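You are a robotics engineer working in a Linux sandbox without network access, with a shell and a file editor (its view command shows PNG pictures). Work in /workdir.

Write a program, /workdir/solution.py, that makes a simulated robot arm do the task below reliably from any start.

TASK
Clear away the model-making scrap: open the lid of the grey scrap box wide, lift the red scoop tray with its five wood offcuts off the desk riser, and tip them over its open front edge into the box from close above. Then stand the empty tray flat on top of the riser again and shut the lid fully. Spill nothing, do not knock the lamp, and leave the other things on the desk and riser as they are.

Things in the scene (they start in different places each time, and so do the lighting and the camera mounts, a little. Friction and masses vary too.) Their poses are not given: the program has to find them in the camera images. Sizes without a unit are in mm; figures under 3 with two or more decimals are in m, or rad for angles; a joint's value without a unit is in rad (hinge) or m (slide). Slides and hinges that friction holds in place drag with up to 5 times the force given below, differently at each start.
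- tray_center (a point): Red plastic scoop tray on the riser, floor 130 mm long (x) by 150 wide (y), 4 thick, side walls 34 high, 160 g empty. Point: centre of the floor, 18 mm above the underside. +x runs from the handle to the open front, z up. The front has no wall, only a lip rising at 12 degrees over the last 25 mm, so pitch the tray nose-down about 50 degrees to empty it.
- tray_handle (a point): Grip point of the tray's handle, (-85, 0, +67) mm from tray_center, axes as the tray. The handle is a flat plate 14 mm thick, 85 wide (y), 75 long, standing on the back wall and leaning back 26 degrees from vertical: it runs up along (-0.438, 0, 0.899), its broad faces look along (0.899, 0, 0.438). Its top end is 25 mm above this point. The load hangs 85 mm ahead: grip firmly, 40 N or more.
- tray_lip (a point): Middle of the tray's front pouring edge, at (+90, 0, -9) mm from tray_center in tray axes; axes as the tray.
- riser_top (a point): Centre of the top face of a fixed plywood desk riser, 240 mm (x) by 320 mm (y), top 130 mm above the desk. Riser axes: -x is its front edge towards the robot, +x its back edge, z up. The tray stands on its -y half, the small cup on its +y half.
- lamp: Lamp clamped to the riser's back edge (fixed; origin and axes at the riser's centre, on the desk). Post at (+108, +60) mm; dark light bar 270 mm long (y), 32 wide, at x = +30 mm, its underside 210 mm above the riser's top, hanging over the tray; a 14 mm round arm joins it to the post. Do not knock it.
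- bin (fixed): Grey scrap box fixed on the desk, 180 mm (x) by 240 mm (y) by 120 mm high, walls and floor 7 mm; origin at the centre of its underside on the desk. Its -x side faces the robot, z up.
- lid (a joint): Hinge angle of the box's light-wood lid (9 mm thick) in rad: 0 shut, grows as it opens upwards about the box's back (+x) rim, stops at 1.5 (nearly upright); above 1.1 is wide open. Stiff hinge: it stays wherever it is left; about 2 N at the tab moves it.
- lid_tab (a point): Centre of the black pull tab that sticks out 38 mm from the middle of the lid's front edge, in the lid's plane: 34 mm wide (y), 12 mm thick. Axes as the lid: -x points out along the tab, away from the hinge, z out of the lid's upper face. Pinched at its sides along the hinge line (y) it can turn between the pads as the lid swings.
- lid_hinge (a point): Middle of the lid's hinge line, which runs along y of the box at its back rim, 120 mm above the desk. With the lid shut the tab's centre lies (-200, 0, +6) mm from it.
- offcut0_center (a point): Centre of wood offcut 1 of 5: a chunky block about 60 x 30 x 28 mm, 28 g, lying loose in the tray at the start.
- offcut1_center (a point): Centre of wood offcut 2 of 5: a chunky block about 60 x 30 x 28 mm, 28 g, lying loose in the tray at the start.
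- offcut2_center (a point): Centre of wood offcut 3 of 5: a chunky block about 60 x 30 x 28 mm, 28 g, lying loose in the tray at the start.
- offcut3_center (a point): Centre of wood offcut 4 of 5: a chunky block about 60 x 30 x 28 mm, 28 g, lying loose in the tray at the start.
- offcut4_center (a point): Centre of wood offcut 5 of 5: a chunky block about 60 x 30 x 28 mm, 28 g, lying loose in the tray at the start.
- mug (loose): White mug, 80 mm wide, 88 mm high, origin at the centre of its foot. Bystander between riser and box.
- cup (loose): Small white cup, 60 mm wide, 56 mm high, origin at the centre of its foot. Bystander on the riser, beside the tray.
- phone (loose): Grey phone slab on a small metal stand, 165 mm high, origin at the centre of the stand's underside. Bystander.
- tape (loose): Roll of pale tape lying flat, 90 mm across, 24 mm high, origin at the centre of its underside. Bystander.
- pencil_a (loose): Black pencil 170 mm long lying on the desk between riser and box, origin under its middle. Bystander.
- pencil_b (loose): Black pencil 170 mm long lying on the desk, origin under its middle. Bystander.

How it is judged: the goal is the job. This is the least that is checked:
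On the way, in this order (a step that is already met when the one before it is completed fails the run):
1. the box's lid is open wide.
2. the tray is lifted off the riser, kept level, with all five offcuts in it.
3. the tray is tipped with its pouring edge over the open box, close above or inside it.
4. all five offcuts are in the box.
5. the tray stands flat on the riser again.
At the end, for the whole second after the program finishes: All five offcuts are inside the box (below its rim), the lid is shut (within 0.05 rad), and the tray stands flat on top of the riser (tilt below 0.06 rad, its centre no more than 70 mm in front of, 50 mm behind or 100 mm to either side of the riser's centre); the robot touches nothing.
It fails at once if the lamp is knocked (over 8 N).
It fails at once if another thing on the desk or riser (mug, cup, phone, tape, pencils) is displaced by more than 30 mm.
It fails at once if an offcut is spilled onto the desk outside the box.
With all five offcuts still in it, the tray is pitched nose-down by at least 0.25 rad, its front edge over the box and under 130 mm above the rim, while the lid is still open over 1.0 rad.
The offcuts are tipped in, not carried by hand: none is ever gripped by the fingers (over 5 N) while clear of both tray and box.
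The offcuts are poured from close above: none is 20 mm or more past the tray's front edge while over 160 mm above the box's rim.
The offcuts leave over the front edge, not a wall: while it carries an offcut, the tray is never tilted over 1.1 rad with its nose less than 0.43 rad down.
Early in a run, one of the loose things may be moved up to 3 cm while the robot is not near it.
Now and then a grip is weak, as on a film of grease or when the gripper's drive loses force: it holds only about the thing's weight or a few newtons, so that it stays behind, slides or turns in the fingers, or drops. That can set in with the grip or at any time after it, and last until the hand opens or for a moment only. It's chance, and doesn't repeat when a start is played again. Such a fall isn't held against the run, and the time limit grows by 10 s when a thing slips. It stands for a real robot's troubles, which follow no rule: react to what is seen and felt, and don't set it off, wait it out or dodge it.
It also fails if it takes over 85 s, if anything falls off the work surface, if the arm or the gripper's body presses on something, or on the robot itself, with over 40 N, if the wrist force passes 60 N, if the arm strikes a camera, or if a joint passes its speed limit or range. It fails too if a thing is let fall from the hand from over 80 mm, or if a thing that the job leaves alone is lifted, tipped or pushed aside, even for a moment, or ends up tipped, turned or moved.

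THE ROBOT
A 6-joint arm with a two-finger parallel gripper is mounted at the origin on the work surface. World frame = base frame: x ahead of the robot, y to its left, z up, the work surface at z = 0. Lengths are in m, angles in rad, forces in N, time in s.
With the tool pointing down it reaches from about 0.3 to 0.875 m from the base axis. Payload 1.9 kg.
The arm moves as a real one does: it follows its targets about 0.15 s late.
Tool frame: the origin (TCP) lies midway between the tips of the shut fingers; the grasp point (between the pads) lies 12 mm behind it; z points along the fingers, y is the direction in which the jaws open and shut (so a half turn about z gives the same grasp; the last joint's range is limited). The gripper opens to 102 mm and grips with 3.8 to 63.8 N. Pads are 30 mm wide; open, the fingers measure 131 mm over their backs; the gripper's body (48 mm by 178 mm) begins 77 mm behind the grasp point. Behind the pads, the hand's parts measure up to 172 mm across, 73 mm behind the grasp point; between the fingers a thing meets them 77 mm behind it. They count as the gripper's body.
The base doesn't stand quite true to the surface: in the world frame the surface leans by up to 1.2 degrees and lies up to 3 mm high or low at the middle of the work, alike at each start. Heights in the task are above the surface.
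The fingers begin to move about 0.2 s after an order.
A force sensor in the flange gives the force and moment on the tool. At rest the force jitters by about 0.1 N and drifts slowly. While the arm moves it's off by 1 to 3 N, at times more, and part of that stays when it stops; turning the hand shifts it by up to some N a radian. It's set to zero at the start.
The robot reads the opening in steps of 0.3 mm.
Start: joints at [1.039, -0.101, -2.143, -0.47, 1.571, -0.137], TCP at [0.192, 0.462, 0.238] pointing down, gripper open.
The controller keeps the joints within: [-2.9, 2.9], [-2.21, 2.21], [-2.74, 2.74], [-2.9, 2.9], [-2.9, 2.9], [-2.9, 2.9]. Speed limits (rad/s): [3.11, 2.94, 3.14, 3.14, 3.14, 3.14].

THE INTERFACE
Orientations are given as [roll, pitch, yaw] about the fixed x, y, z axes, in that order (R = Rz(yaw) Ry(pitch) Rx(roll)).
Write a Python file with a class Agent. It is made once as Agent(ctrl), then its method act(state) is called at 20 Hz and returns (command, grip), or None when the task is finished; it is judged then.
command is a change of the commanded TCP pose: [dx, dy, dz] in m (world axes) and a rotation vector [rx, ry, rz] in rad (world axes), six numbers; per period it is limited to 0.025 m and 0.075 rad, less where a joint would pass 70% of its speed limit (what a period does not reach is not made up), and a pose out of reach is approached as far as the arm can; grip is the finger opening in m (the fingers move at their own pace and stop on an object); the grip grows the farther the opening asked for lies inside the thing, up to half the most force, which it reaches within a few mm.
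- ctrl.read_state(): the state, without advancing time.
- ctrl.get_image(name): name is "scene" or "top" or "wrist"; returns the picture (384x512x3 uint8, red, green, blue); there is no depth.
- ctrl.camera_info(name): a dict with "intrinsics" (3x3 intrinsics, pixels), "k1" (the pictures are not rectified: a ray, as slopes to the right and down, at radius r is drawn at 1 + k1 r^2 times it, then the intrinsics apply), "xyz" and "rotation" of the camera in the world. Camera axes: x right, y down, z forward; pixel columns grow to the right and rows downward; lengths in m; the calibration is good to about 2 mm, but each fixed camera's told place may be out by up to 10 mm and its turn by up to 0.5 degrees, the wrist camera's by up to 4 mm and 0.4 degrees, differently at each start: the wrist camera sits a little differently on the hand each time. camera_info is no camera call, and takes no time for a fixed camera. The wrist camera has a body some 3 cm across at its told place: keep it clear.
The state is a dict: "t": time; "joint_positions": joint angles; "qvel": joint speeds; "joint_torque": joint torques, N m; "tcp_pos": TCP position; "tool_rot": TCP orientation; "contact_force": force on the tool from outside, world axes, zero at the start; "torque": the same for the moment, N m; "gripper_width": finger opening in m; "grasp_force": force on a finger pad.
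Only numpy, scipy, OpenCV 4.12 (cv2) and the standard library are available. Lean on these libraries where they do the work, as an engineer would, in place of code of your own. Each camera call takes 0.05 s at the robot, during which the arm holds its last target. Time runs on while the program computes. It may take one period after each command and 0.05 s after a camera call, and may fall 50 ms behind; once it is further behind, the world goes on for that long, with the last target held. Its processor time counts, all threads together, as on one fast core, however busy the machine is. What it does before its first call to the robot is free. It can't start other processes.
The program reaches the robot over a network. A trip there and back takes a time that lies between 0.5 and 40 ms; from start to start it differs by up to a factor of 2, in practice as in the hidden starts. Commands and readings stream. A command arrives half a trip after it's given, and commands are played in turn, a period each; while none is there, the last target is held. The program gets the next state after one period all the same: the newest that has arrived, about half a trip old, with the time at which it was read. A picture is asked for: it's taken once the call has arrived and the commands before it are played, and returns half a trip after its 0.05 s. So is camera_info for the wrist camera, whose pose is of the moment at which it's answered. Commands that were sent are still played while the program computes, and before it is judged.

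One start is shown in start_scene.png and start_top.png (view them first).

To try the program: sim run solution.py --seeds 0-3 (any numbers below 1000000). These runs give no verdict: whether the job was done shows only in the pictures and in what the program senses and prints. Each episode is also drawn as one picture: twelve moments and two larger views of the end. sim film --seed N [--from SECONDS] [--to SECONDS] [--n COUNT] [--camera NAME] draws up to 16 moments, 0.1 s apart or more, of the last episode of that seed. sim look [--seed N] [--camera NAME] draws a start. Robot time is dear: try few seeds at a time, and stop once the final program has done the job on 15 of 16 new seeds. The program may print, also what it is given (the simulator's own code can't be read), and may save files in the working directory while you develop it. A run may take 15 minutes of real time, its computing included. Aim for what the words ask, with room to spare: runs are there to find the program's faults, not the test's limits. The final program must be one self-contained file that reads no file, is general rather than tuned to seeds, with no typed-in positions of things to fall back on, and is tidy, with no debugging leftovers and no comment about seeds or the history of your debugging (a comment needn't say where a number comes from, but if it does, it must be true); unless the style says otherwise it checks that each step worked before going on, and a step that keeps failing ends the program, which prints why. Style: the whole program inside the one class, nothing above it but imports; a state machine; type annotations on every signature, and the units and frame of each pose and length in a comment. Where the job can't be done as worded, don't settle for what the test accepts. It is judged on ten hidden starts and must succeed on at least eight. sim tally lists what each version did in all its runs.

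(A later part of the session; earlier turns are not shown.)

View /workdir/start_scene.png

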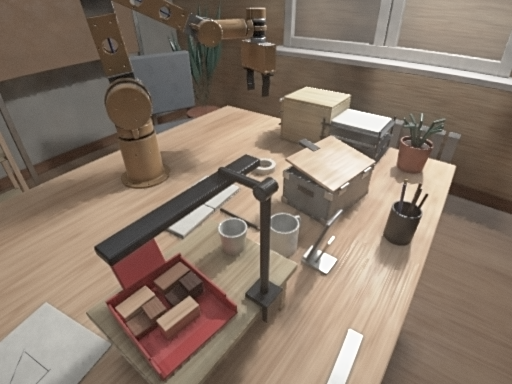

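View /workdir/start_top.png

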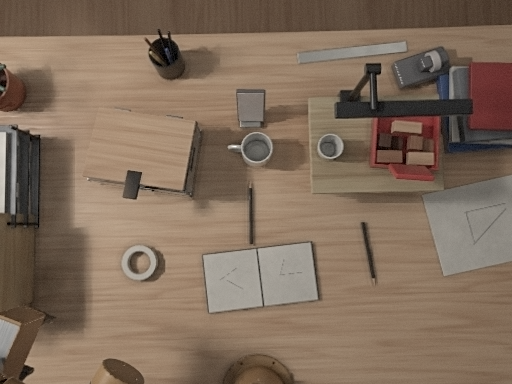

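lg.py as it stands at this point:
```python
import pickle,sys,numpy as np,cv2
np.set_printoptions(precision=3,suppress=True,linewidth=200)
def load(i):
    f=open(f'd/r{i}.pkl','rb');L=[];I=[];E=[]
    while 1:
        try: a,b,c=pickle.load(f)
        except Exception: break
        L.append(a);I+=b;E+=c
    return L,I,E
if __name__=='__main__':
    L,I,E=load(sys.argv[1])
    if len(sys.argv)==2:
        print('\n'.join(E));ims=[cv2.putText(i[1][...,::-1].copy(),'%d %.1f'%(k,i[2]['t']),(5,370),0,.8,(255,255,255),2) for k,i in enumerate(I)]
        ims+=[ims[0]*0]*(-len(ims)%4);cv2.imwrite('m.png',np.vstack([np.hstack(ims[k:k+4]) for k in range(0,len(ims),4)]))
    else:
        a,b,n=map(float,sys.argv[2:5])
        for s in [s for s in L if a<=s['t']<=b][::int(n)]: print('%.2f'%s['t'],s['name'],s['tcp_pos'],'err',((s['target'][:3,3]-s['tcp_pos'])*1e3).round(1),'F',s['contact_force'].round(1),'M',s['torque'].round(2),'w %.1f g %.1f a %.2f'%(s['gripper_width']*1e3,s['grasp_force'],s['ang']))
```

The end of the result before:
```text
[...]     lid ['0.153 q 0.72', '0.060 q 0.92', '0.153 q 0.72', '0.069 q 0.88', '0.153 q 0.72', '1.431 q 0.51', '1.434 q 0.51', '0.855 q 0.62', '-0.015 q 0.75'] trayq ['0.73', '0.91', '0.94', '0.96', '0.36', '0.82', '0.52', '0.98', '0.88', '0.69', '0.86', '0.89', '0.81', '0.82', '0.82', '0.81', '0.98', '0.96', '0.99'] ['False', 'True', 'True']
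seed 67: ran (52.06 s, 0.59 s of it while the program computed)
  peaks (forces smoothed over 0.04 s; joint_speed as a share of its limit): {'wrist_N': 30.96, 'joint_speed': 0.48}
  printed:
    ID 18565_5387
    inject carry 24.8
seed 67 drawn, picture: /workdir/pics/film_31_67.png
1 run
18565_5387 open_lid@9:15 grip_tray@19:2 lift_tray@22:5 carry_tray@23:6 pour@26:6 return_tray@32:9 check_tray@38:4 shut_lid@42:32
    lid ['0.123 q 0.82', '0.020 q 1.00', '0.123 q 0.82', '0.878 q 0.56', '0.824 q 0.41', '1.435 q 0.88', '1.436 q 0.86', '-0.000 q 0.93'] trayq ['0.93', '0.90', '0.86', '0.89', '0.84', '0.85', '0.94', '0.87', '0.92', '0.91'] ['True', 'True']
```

```bash
cd /workdir; python3 lg.py 18455_3024 | head -12; python3 lg.py 18455_3024 12 24 4;  python3 lg.py 18507_8467 24.3 29 2; python3 lg.py 18507_8467 | sed -n '14,40p'; python3 lg.py 18565_5387 24.6 27 3; sim film --seed 76 --from 24.4 --to 39 --n 16 --camera scene; cp $(ls -t pics/*|head -1) m2.png
```

View /workdir/m2.png

```text
0.00 > state_survey
0.00   tray im 0 [ 0.6183 -0.3308  0.13   -0.      0.0001  0.0139] q 0.86 inhand [0. 0. 0. 0. 0. 0.]
0.00 > state_measure_tray
6.67   tray im 2 [ 0.6162 -0.3333  0.1352 -0.0118 -0.005   0.0211] q 0.93 inhand [ 0.0006  0.0012  0.0001 -0.0002 -0.0002 -0.0001]
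6.67 > state_measure_box
10.53   lid im 4 [ 0.6657  0.2648  0.1265  0.0056  0.0003 -0.1925] ang -0.030 q 0.84
10.53   lid im 4 [ 0.6617  0.2644  0.1198 -0.0042  0.0012 -0.1896] ang 0.050 q 0.88
10.53   lid im 4 [ 0.6655  0.264   0.1305  0.0054  0.0003 -0.1966] ang -0.052 q 0.84
10.53   lid im 4 [ 0.6617  0.2644  0.1198 -0.0042  0.0012 -0.1896] ang 0.050 q 0.88
10.53   lid im 4 [ 0.702   0.2541  0.1504  0.0013  0.0001 -0.2023] ang -0.107 q 0.44
10.53   lid im 4 [ 0.7064  0.2537  0.1168  0.0181 -0.0016 -0.2024] ang 0.045 q 0.54
10.53 > state_open_lid
12.03 open_lid [0.459 0.304 0.132] err [ 5.4 -1.1 -6. ] F [ 0.7  1.3 -0.5] M [ 0.06  0.45 -0.04] w 69.9 g 0.0 a 0.05
12.23 open_lid [0.463 0.303 0.126] err [ 1.1 -0.1  0.4] F [ 1.8  1.7 -0.5] M [ 0.06  0.48 -0.05] w 69.9 g 0.0 a 0.05
12.43 open_lid [0.464 0.303 0.127] err [ 0.2 -0.5 -0.7] F [ 1.8  1.7 -0.3] M [ 0.05  0.46 -0.05] w 69.9 g 0.0 a 0.05
12.63 open_lid [0.464 0.303 0.126] err [ 0.2 -0.3 -0.1] F [ 1.7  1.6 -0.5] M [ 0.06  0.46 -0.04] w 57.9 g 0.0 a 0.05
12.83 open_lid [0.464 0.303 0.126] err [ 0.2 -0.4  0.2] F [ 5.4  4.6 -2.5] M [0.59 0.15 0.31] w 34.0 g 1.8 a 0.05
13.03 open_lid [0.464 0.303 0.126] err [ 0.3 -0.5  2.1] F [1.4 3.2 0.2] M [0.23 0.45 0.16] w 34.0 g 15.0 a 0.05
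13.23 open_lid [0.464 0.303 0.127] err [ 2.5 -0.4 16.5] F [10.6  7.6 -6.5] M [ 1.23 -0.57  0.76] w 34.0 g 14.9 a 0.05
13.43 open_lid [0.465 0.303 0.138] err [ 6.7 -0.7 27. ] F [ 3.4  4.8 -7.6] M [0.86 1.1  0.47] w 34.0 g 14.6 a 0.11
13.63 open_lid [0.469 0.302 0.159] err [ 9.6 -1.5 27.5] F [-5.9  1.7 -6.5] M [ 0.21  2.5  -0.09] w 34.0 g 14.7 a 0.21
13.83 open_lid [0.476 0.301 0.181] err [11.8 -2.2 26.4] F [-6.8  2.7 -5.4] M [ 0.18  2.48 -0.12] w 34.0 g 14.6 a 0.32
14.03 open_lid [0.485 0.3   0.202] err [14.1 -2.8 24.8] F [-5.1  3.5 -5.1] M [ 0.32  2.13 -0.03] w 34.0 g 14.5 a 0.44
14.23 open_lid [0.496 0.298 0.222] err [16.3 -3.4 23.1] F [-6.1  3.9 -2.1] M [ 0.27  2.32 -0.1 ] w 34.0 g 14.5 a 0.55
14.43 open_lid [0.509 0.296 0.24 ] err [18.2 -3.9 21.1] F [-5.6  4.  -3.8] M [ 0.4   2.   -0.05] w 34.0 g 14.5 a 0.66
14.63 open_lid [0.524 0.292 0.257] err [19.6 -4.1 18.4] F [-0.1  1.  -1.3] M [-0.03  0.31 -0.07] w 34.6 g 14.5 a 0.77
14.83 open_lid [0.543 0.289 0.275] err [-4.4  0.9 -3.8] F [ 0.9  1.8 -0.3] M [ 0.02  0.28 -0.04] w 36.0 g 0.0 a 0.87
15.03 open_lid [0.542 0.288 0.272] err [-3.6  1.9 -1.1] F [ 2.1  1.6 -1. ] M [ 0.02  0.38 -0.03] w 36.0 g 0.0 a 0.87
15.23 open_lid [0.538 0.29  0.27 ] err [ 0.4 -0.3  0.8] F [2.2 1.3 0.2] M [ 0.02  0.32 -0.04] w 60.6 g 0.0 a 0.87
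15.43 open_lid [0.538 0.29  0.271] err [ 0.2 -0.3  0.4] F [2.  1.9 0.6] M [ 0.    0.33 -0.04] w 69.9 g 0.0 a 0.87
15.63 open_lid [0.538 0.29  0.271] err [-2.1  0.2  7.2] F [1.9 1.4 0.3] M [ 0.01  0.35 -0.04] w 69.9 g 0.0 a 0.87
15.83 open_lid [0.535 0.289 0.276] err [-13.1   3.5  30.5] F [ 2.5  1.4 -1.1] M [ 0.02  0.32 -0.02] w 69.9 g 0.0 a 0.87
16.03 open_lid [0.524 0.292 0.305] err [-28.9   5.4  26. ] F [3.1 2.3 1.9] M [ 0.    0.25 -0.05] w 69.9 g 0.0 a 0.87
16.23 open_lid [0.498 0.297 0.331] err [-17.6   2.9  10.8] F [ 1.6  1.  -0.7] M [ 0.05  0.42 -0.03] w 69.9 g 0.0 a 0.87
16.43 open_lid [0.482 0.301 0.342] err [-1.8 -0.8 -0. ] F [ 1.   2.2 -0.3] M [ 0.06  0.48 -0.06] w 69.9 g 0.0 a 0.87
16.63 open_lid [0.481 0.3   0.342] err [-0.5  0.2  0.2] F [1.5 1.5 0.6] M [ 0.06  0.48 -0.04] w 69.9 g 0.0 a 0.87
16.93 open_lid [0.48  0.3   0.342] err [ 2.7 -0.2 -2.7] F [1.2 1.4 0.1] M [ 0.07  0.47 -0.04] w 69.9 g 0.0 a 0.80
17.13 open_lid [0.482 0.301 0.338] err [ 14.2  -3.7 -13.4] F [0.7 2.7 0.6] M [ 0.06  0.49 -0.04] w 69.9 g 0.0 a 0.80
17.33 open_lid [0.495 0.298 0.326] err [ 15.6  -3.7 -19.5] F [1.6 1.2 0.5] M [ 0.04  0.41 -0.05] w 69.9 g 0.0 a 0.80
17.53 open_lid [0.51  0.294 0.308] err [ 10.   -1.8 -23.5] F [1.2 0.6 0.8] M [ 0.01  0.31 -0.04] w 69.9 g 0.0 a 0.80
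17.73 open_lid [0.519 0.293 0.286] err [  7.2  -1.6 -20.1] F [2.2 2.4 0.9] M [ 0.01  0.32 -0.05] w 69.9 g 0.0 a 0.80
17.93 open_lid [0.525 0.291 0.267] err [ 2.9 -0.7 -4.6] F [ 1.4  1.2 -2. ] M [ 0.02  0.32 -0.04] w 69.9 g 0.0 a 0.80
18.13 open_lid [0.527 0.291 0.262] err [ 0.5 -0.3 -0.1] F [ 1.5  1.8 -0.1] M [ 0.02  0.32 -0.05] w 69.9 g 0.0 a 0.80
18.33 open_lid [0.528 0.291 0.263] err [ 0.2 -0.3 -0.6] F [ 1.5  2.  -0.3] M [ 0.02  0.31 -0.05] w 69.9 g 0.0 a 0.80
18.53 open_lid [0.528 0.291 0.262] err [ 0.2 -0.1  0.1] F [1.2 1.8 0.4] M [ 0.01  0.32 -0.05] w 57.9 g 0.0 a 0.80
18.73 open_lid [0.528 0.292 0.262] err [ 0.2 -1.1  0.3] F [16.4 14.7 -6. ] M [ 2.54 -2.16  0.7 ] w 34.3 g 7.9 a 0.80
18.93 open_lid [0.528 0.292 0.262] err [ 2.4 -0.3  0.9] F [12.3 14.  -4.5] M [ 2.33 -1.52  0.6 ] w 34.0 g 13.9 a 0.80
19.13 open_lid [0.529 0.292 0.262] err [11.2 -2.8 11.5] F [-23.   -5.3  14.5] M [-1.56  4.24 -1.08] w 34.0 g 14.2 a 0.80
19.33 open_lid [0.537 0.291 0.27 ] err [19.9 -5.2 17.7] F [-1.5  4.9 -6.2] M [0.65 1.28 0.03] w 34.0 g 13.5 a 0.86
19.53 open_lid [0.553 0.288 0.283] err [23.8 -5.4 15.1] F [-1.   8.7 -5.8] M [1.41 1.15 0.17] w 34.0 g 13.8 a 0.96
19.73 open_lid [0.574 0.284 0.296] err [23.8 -5.6 10.9] F [-6.2  3.3  3.4] M [ 0.32  1.89 -0.17] w 34.0 g 13.9 a 1.08
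19.93 open_lid [0.594 0.28  0.306] err [24.1 -5.9  7.8] F [-6.1  4.9  4.4] M [ 0.3   1.81 -0.21] w 34.0 g 14.1 a 1.19
20.13 open_lid [0.616 0.277 0.313] err [21.2 -5.5  4.4] F [-6.5  5.1  4.5] M [ 0.43  1.65 -0.19] w 34.0 g 14.2 a 1.30
20.33 open_lid [0.634 0.273 0.317] err [ 7.5 -2.9  1.2] F [-4.7  5.8  5. ] M [ 0.59  1.43 -0.16] w 34.0 g 14.4 a 1.39
20.53 open_lid [0.641 0.272 0.318] err [ 1.1 -1.7  0.3] F [-4.6  4.9  5.2] M [ 0.65  1.43 -0.19] w 34.0 g 14.3 a 1.44
20.73 open_lid [0.641 0.272 0.318] err [ 0.8 -1.7  0.3] F [-4.8  4.5  3.7] M [ 0.59  1.45 -0.24] w 34.0 g 14.3 a 1.44
20.93 open_lid [0.641 0.272 0.318] err [ 0.7 -1.3  0.4] F [ 0.7  0.5 -0.2] M [-0.06  0.19 -0.03] w 36.0 g 0.0 a 1.44
21.13 open_lid [0.642 0.27  0.317] err [0.2 0.1 1. ] F [ 1.1  1.1 -0.1] M [-0.01  0.19 -0.02] w 68.6 g 0.0 a 1.44
21.33 open_lid [0.642 0.27  0.317] err [-0.1  0.2  1.7] F [ 1.3  1.4 -0.3] M [-0.01  0.18 -0.02] w 69.9 g 0.0 a 1.44
21.53 open_lid [0.641 0.27  0.318] err [-4.1  1.3 20.3] F [ 1.3  1.7 -0.3] M [-0.01  0.19 -0.04] w 69.9 g 0.0 a 1.44
21.73 open_lid [0.638 0.27  0.335] err [-21.5   5.1  28.8] F [ 0.8  2.  -0.5] M [-0.02  0.14 -0.04] w 69.9 g 0.0 a 1.44
21.93 open_lid [0.62  0.274 0.364] err [-33.    6.5  14.1] F [1.9 0.8 0.8] M [-0.    0.23 -0.04] w 69.9 g 0.0 a 1.44
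22.13 open_lid [0.591 0.28  0.379] err [-12.1   1.5   2.8] F [ 0.7  1.4 -0.6] M [ 0.05  0.46 -0.05] w 69.9 g 0.0 a 1.44
22.33 open_lid [0.579 0.282 0.383] err [-0.4 -0.9 -1.3] F [ 0.8  1.3 -0.4] M [ 0.07  0.49 -0.03] w 69.9 g 0.0 a 1.44
22.53 open_lid [0.579 0.281 0.383] err [-0.3  0.2 -1. ] F [ 1.4  1.3 -0.2] M [ 0.06  0.46 -0.04] w 69.9 g 0.0 a 1.44
22.84 open_lid [0.579 0.281 0.381] err [-11.4   2.5  -0.5] F [ 1.4  1.6 -0. ] M [ 0.06  0.46 -0.05] w 69.9 g 0.0 a 1.37
23.04 open_lid [0.567 0.283 0.378] err [-50.7  10.2  -0.9] F [ 2.4  0.5 -1.1] M [ 0.05  0.38 -0.04] w 69.9 g 0.0 a 1.37
23.24 open_lid [0.52  0.293 0.376] err [-64.    9.7  -3.8] F [0.8 1.1 0.2] M [ 0.05  0.4  -0.05] w 69.9 g 0.0 a 1.37
23.44 open_lid [0.463 0.301 0.374] err [-31.2 -26.9  -7.7] F [2.5 2.  0.1] M [ 0.11  0.45 -0.02] w 69.9 g 0.0 a 1.37
23.64 open_lid [0.433 0.278 0.368] err [  2.8 -63.1  -8.9] F [ 1.   2.3 -0.6] M [ 0.09  0.45 -0.01] w 69.9 g 0.0 a 1.37
23.84 open_lid [0.435 0.222 0.36 ] err [  7.5 -67.8  -7.9] F [ 1.   1.7 -3.6] M [ 0.04  0.36 -0.03] w 69.9 g 0.0 a 1.37
24.31 carry_tray [ 0.502 -0.324  0.217] err [-8.4  0.7 14.1] F [ 0.5 -1.1 -3.8] M [ 0.03  0.77 -0.02] w 14.0 g 31.9 a 1.43
24.41 carry_tray [ 0.499 -0.323  0.221] err [-13.9   1.1  22.9] F [ 1.  -0.4 -4.3] M [ 0.05  0.79 -0.  ] w 14.0 g 31.9 a 1.43
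24.51 carry_tray [ 0.493 -0.323  0.23 ] err [-17.1   1.5  27.2] F [-0.1 -0.9 -4.3] M [ 0.04  0.78 -0.02] w 14.0 g 31.9 a 1.43
24.61 carry_tray [ 0.485 -0.322  0.242] err [-17.9   1.9  27. ] F [-1.  -0.9 -3.5] M [0.05 0.81 0.  ] w 14.0 g 31.9 a 1.43
24.71 carry_tray [ 0.476 -0.321  0.256] err [-15.5   1.9  22.3] F [-0.1 -1.  -3. ] M [ 0.06  0.8  -0.01] w 14.0 g 31.9 a 1.43
24.81 carry_tray [ 0.469 -0.321  0.269] err [-4.7  0.7  5.9] F [0.3 0.  0.3] M [0.04 0.47 0.01] w 16.3 g 0.2 a 1.43
24.91 carry_tray [ 0.463 -0.321  0.28 ] err [  5.2   0.1 -10.9] F [-1.5  0.3  1.4] M [0.08 0.4  0.04] w 19.6 g 0.0 a 1.43
25.14 carry_tray [ 0.467 -0.32   0.265] err [ 2.3 -0.7  2.8] F [ 0.3 -0.7 -0.8] M [0.02 0.42 0.01] w 20.0 g 0.0 a 1.43
25.24 carry_tray [ 0.468 -0.32   0.265] err [ 3.3 -0.5 -1. ] F [-0.  -0.4 -0.6] M [0.03 0.43 0.01] w 20.0 g 0.0 a 1.43
25.34 carry_tray [ 0.47  -0.321  0.268] err [  4.6   0.1 -10. ] F [-0.4 -0.6 -0.6] M [0.02 0.39 0.01] w 20.0 g 0.0 a 1.43
25.44 carry_tray [ 0.473 -0.321  0.267] err [  5.9  -0.4 -15. ] F [ 0.2 -0.6  0.1] M [0.02 0.41 0.01] w 20.0 g 0.0 a 1.43
25.54 carry_tray [ 0.476 -0.321  0.261] err [  6.8  -0.6 -16.2] F [-0.4 -0.2 -0.4] M [0.04 0.43 0.  ] w 20.0 g 0.0 a 1.43
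25.64 carry_tray [ 0.48  -0.321  0.254] err [  7.2  -0.6 -15.7] F [-0.8 -0.7  0.3] M [0.03 0.47 0.  ] w 20.0 g 0.0 a 1.43
25.74 carry_tray [ 0.483 -0.321  0.246] err [  7.4  -0.5 -15.2] F [-0.2 -0.2 -0.6] M [ 0.04  0.48 -0.01] w 20.0 g 0.0 a 1.43
25.84 carry_tray [ 0.487 -0.322  0.239] err [  7.4  -0.5 -15. ] F [ 0.2 -0.5 -0.2] M [ 0.05  0.5  -0.  ] w 20.0 g 0.0 a 1.43
25.94 carry_tray [ 0.491 -0.322  0.232] err [  7.4  -0.4 -15. ] F [-0.5  0.3 -0.8] M [0.06 0.56 0.  ] w 20.0 g 0.0 a 1.43
26.04 carry_tray [ 0.496 -0.322  0.225] err [  7.2  -0.4 -14.5] F [ 0.  -0.9  1. ] M [ 0.03  0.52 -0.02] w 20.0 g 0.0 a 1.43
26.14 carry_tray [ 0.499 -0.322  0.218] err [  6.1  -0.7 -12.3] F [ 0.8 -0.5  1.9] M [ 0.02  0.27 -0.02] w 20.0 g 1.1 a 1.43
26.24 carry_tray [ 0.503 -0.322  0.211] err [ 3.9 -0.7 -7.1] F [ 1.8 -0.2  2.6] M [ 0.06  0.27 -0.02] w 20.0 g 1.1 a 1.43
26.34 carry_tray [ 0.505 -0.322  0.205] err [ 1.8 -0.9 -1.1] F [-0.1 -0.2  1.6] M [ 0.03  0.38 -0.02] w 20.0 g 1.0 a 1.43
26.44 carry_tray [ 0.507 -0.322  0.203] err [ 0.4 -0.6  0.2] F [-4.2  0.9 12.4] M [ 0.02  0.21 -0.05] w 20.0 g 6.9 a 1.43
26.54 carry_tray [ 0.507 -0.322  0.204] err [-0.4 -0.4 -0.6] F [-2.9  1.4  9.8] M [ 0.08  0.29 -0.03] w 20.0 g 6.6 a 1.43
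26.64 carry_tray [ 0.507 -0.322  0.204] err [-0.5 -0.4 -0.9] F [-1.9  0.7  6.8] M [ 0.01  0.38 -0.08] w 20.0 g 5.3 a 1.43
26.74 carry_tray [ 0.507 -0.322  0.204] err [-0.5 -0.4 -1.1] F [-1.7 -0.1  6. ] M [-0.02  0.4  -0.11] w 20.0 g 5.0 a 1.43
26.84 carry_tray [ 0.507 -0.322  0.204] err [-0.5 -0.4 -1.6] F [-1.6 -0.   6.2] M [-0.04  0.41 -0.12] w 20.0 g 5.1 a 1.43
26.94 carry_tray [ 0.507 -0.322  0.204] err [-0.6 -0.4 -2.5] F [-1.7  0.   7. ] M [-0.03  0.38 -0.11] w 20.0 g 5.5 a 1.43
27.04 carry_tray [ 0.508 -0.322  0.205] err [-0.7 -0.3 -3.5] F [-2.8  0.5  9.8] M [-0.01  0.31 -0.1 ] w 20.0 g 6.9 a 1.43
27.14 carry_tray [ 0.508 -0.323  0.205] err [-0.1  0.1 -0.1] F [-4.8  1.9 13.9] M [ 0.03  0.21 -0.06] w 20.0 g 8.9 a 1.43
27.24 carry_tray [ 0.508 -0.323  0.205] err [-0.2  0.1 -0.3] F [-3.4  0.4 10.5] M [-0.01  0.31 -0.09] w 20.0 g 6.8 a 1.43
27.34 carry_tray [ 0.508 -0.323  0.205] err [-0.2  0.1 -0.3] F [-2.5  0.2  7.7] M [-0.01  0.38 -0.1 ] w 20.0 g 5.6 a 1.43
27.44 carry_tray [ 0.508 -0.323  0.208] err [-0.8  0.4 -3.4] F [-11.6   5.3  29. ] M [ 0.29 -0.11  0.1 ] w 34.0 g 14.1 a 1.43
27.54 carry_tray [ 0.509 -0.323  0.209] err [-0.9  0.8 -4.6] F [-10.4   1.9  22.7] M [0.16 0.25 0.02] w 48.0 g 12.0 a 1.43
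27.64 carry_tray [ 0.509 -0.323  0.209] err [-0.9  0.9 -4.9] F [-11.4   2.9  26.4] M [0.32 0.16 0.07] w 49.6 g 12.9 a 1.43
27.74 grip_tray [ 0.509 -0.323  0.21 ] err [-1.1  0.9 -4.7] F [-11.4   2.7  26.5] M [0.34 0.16 0.07] w 50.0 g 12.8 a 1.43
27.84 grip_tray [ 0.509 -0.323  0.21 ] err [-3.  1. -1.] F [-10.1   2.5  24.2] M [0.34 0.17 0.07] w 50.0 g 11.8 a 1.43
27.94 grip_tray [ 0.508 -0.323  0.209] err [-8.9  1.3 11.6] F [-7.2  3.8 19.8] M [0.48 0.12 0.17] w 50.0 g 9.6 a 1.43
28.04 grip_tray [ 0.505 -0.323  0.206] err [-15.8   1.5  35.3] F [ 0.6 -1.9 -1.4] M [ 0.06  0.57 -0.03] w 50.0 g 0.3 a 1.43
28.14 grip_tray [ 0.499 -0.323  0.213] err [-21.4   1.9  52.2] F [ 2.  -2.2 -3. ] M [ 0.04  0.59 -0.03] w 50.0 g 0.2 a 1.43
28.24 grip_tray [ 0.491 -0.323  0.233] err [-23.9   3.2  50.8] F [ 0.3 -0.7 -0.7] M [ 0.02  0.55 -0.01] w 50.0 g 0.0 a 1.43
28.34 grip_tray [ 0.483 -0.323  0.256] err [-20.8   3.6  38.7] F [-1.9 -0.7  0. ] M [ 0.03  0.5  -0.01] w 50.0 g 0.0 a 1.43
28.44 grip_tray [ 0.475 -0.323  0.277] err [-14.5   3.3  20.3] F [-1.   0.3  0.7] M [ 0.02  0.42 -0.01] w 50.0 g 0.0 a 1.43
28.54 grip_tray [ 0.47  -0.322  0.291] err [-9.2  2.4  7.2] F [ 0.1 -1.8 -0. ] M [0.01 0.37 0.  ] w 50.0 g 0.0 a 1.43
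28.64 grip_tray [ 0.467 -0.321  0.293] err [-6.1  1.6  4.6] F [ 0.8 -0.3 -0.5] M [ 0.04  0.38 -0.01] w 50.0 g 0.0 a 1.43
28.74 grip_tray [ 0.465 -0.321  0.291] err [-4.5  1.   7. ] F [ 0.3 -0.8 -0.4] M [0.01 0.44 0.  ] w 50.0 g 0.0 a 1.43
28.84 grip_tray [ 0.465 -0.32   0.289] err [-3.9  0.7  8.5] F [-0.2 -0.6 -0.7] M [0.03 0.41 0.  ] w 50.0 g 0.0 a 1.43
28.94 grip_tray [ 0.464 -0.32   0.289] err [-0.1  0.   0.2] F [ 0.1 -1.1 -0.3] M [0.01 0.42 0.  ] w 50.0 g 0.0 a 1.43
20.25 > state_grip_tray
20.85   tray im 6 [ 0.5823 -0.3325  0.1352 -0.0051  0.0021 -0.0976] q 0.94 inhand [ 0.0012  0.0023  0.0001  0.0105 -0.     -0.    ]
23.13 > state_lift_tray
23.98   tray im 7 [ 0.5773 -0.3317  0.1532  0.008   0.0098 -0.0912] q 0.96 inhand [ 0.0003  0.0003 -0.0002  0.0129  0.008   0.0079]
23.98 > state_carry_tray
24.91   tray im 8 [ 0.5245 -0.3302  0.2234 -0.0252 -0.1148 -0.1164] q 0.36 inhand [-0.0137 -0.0016  0.0061  0.0001 -0.1005 -0.0101]
24.91   tray im 8 [ 0.5147 -0.3279  0.1954  0.0293  0.3268 -0.1124] q 0.82 inhand [-0.024   0.0001 -0.0217  0.0307  0.3431 -0.0029]
27.74 > state_grip_tray
29.69   tray im 9 [ 0.5604 -0.3267  0.1316 -0.0439  0.046  -0.0893] q 0.52 inhand [ 0.0012  0.0023  0.0001  0.0105 -0.     -0.    ]
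29.69 > state_find_tray
32.32   tray im 10 [ 0.5155 -0.31    0.1347 -0.      0.0001 -0.0712] q 0.98 inhand [ 0.0012  0.0023  0.0001  0.0105 -0.     -0.    ]
34.62   tray im 11 [ 0.5106 -0.3213  0.1354 -0.0204  0.007  -0.0908] q 0.88 inhand [ 0.0012  0.0023  0.0001  0.0105 -0.     -0.    ]
34.62   tray im 11 [ 0.5511 -0.325   0.1232  0.0045  0.3737 -0.0852] q 0.69 inhand [ 0.0012  0.0023  0.0001  0.0105 -0.     -0.    ]
34.62   tray im 11 [ 0.5107 -0.3214  0.1345  0.0121  0.0068 -0.0799] q 0.86 inhand [ 0.0012  0.0023  0.0001  0.0105 -0.     -0.    ]
34.62   empty False
34.62 > state_grip_tray
35.55   tray im 12 [ 0.5101 -0.3209  0.1361  0.0132  0.0083 -0.0823] q 0.89 inhand [ 0.0012  0.0023  0.0001  0.0105 -0.     -0.    ]
37.83 > state_lift_tray
38.68   tray im 13 [ 0.506  -0.3218  0.1537  0.0058  0.0186 -0.0837] q 0.81 inhand [ 0.0011 -0.0011 -0.0023 -0.0063  0.0105 -0.0018]
38.68 > state_carry_tray
39.92   tray im 14 [ 0.4605 -0.3162  0.2199  0.0092 -0.0006 -0.0821] q 0.82 inhand [ 0.0012 -0.0008 -0.0024  0.0033  0.0103 -0.0021]
42.74   tray im 15 [ 0.5333  0.2843  0.2252  0.0094 -0.0049 -0.1895] q 0.82 inhand [0.0011 0.0012 0.0006 0.008  0.0082 0.0035]
42.74 > state_pour
46.23   tray im 16 [ 0.5323  0.2812  0.1957  0.0851  0.9581 -0.1694] q 0.81 inhand [ 0.0012 -0.0009 -0.001  -0.0047  0.0099  0.0038]
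46.23   empty True
48.05 > state_return_tray
50.85   tray im 17 [ 0.5101 -0.325   0.2186 -0.0087 -0.0046 -0.1028] q 0.98 inhand [ 0.0024 -0.0015 -0.0045 -0.0101  0.007  -0.0033]
24.62 carry_tray [0.456 0.151 0.274] err [ -0.6 -66.1  -0.1] F [-0.6 -0.1 -1.9] M [ 0.13  0.82 -0.  ] w 14.0 g 31.9 a 1.43
24.77 carry_tray [0.456 0.106 0.274] err [ -0.7 -66.   -0.2] F [ 0.6  1.4 -5.6] M [ 0.11  0.83 -0.01] w 14.0 g 31.9 a 1.43
24.92 carry_tray [0.455 0.061 0.274] err [ -0.7 -66.   -0.1] F [ 1.  -0.5 -4.9] M [ 0.08  0.84 -0.01] w 14.0 g 31.9 a 1.43
25.07 carry_tray [0.455 0.016 0.275] err [ -1.  -65.9  -1. ] F [ 0.1  0.4 -3.5] M [ 0.05  0.84 -0.01] w 14.0 g 31.9 a 1.43
25.22 carry_tray [ 0.455 -0.029  0.274] err [ -0.6 -65.8  -0.4] F [-1.2  0.9 -3.5] M [ 0.03  0.86 -0.01] w 14.0 g 6.4 a 1.43
25.37 carry_tray [ 0.454 -0.074  0.274] err [ -0.3 -65.9  -0.4] F [-0.8 -0.8 -3. ] M [-0.    0.85 -0.  ] w 14.0 g 6.4 a 1.43
25.52 carry_tray [ 0.454 -0.119  0.274] err [ -0.3 -65.8  -0.7] F [ 0.3 -1.4 -3.3] M [-0.04  0.86 -0.  ] w 14.0 g 6.4 a 1.43
25.67 carry_tray [ 0.453 -0.164  0.274] err [ -0.2 -65.8  -0.6] F [-1.3 -0.4 -5.2] M [-0.06  0.85 -0.01] w 14.0 g 6.4 a 1.43
25.82 carry_tray [ 0.453 -0.209  0.274] err [ -0.1 -62.8  -0.6] F [ 0.7 -1.5 -4.3] M [-0.09  0.84 -0.01] w 14.0 g 6.4 a 1.43
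25.97 carry_tray [ 0.453 -0.253  0.274] err [  0.2 -42.1  -0.4] F [-0.7 -3.3 -4.5] M [-0.18  0.83 -0.05] w 14.0 g 6.4 a 1.43
26.12 carry_tray [ 0.452 -0.285  0.273] err [  1.1 -13.3   0.5] F [-1.3 -1.8 -4.7] M [-0.3   0.84 -0.09] w 14.0 g 6.5 a 1.43
26.27 carry_tray [ 0.452 -0.296  0.273] err [ 1.1 -2.2  0.7] F [-0.4 -0.8 -3.3] M [-0.2   0.85 -0.04] w 14.0 g 6.5 a 1.43
26.42 carry_tray [ 0.453 -0.297  0.274] err [ 0.2 -1.5 -0.5] F [-1.1 -0.5 -3.3] M [-0.14  0.83  0.  ] w 14.0 g 6.4 a 1.43
26.67 pour [ 0.453 -0.297  0.274] err [-0.  -1.1 -1.5] F [-0.2 -0.7 -3.8] M [-0.15  0.85 -0.  ] w 14.0 g 6.4 a 1.43
26.82 pour [ 0.453 -0.297  0.273] err [ 0.2 -1.  -7.8] F [-1.   0.1 -3.9] M [-0.12  0.88  0.01] w 14.0 g 6.6 a 1.43
26.97 pour [ 0.453 -0.298  0.269] err [ -0.1  -0.6 -15.9] F [-0.1 -0.5 -3.8] M [-0.16  0.8  -0.03] w 14.0 g 6.3 a 1.43
picture: /workdir/pics/part_2_76.png
```

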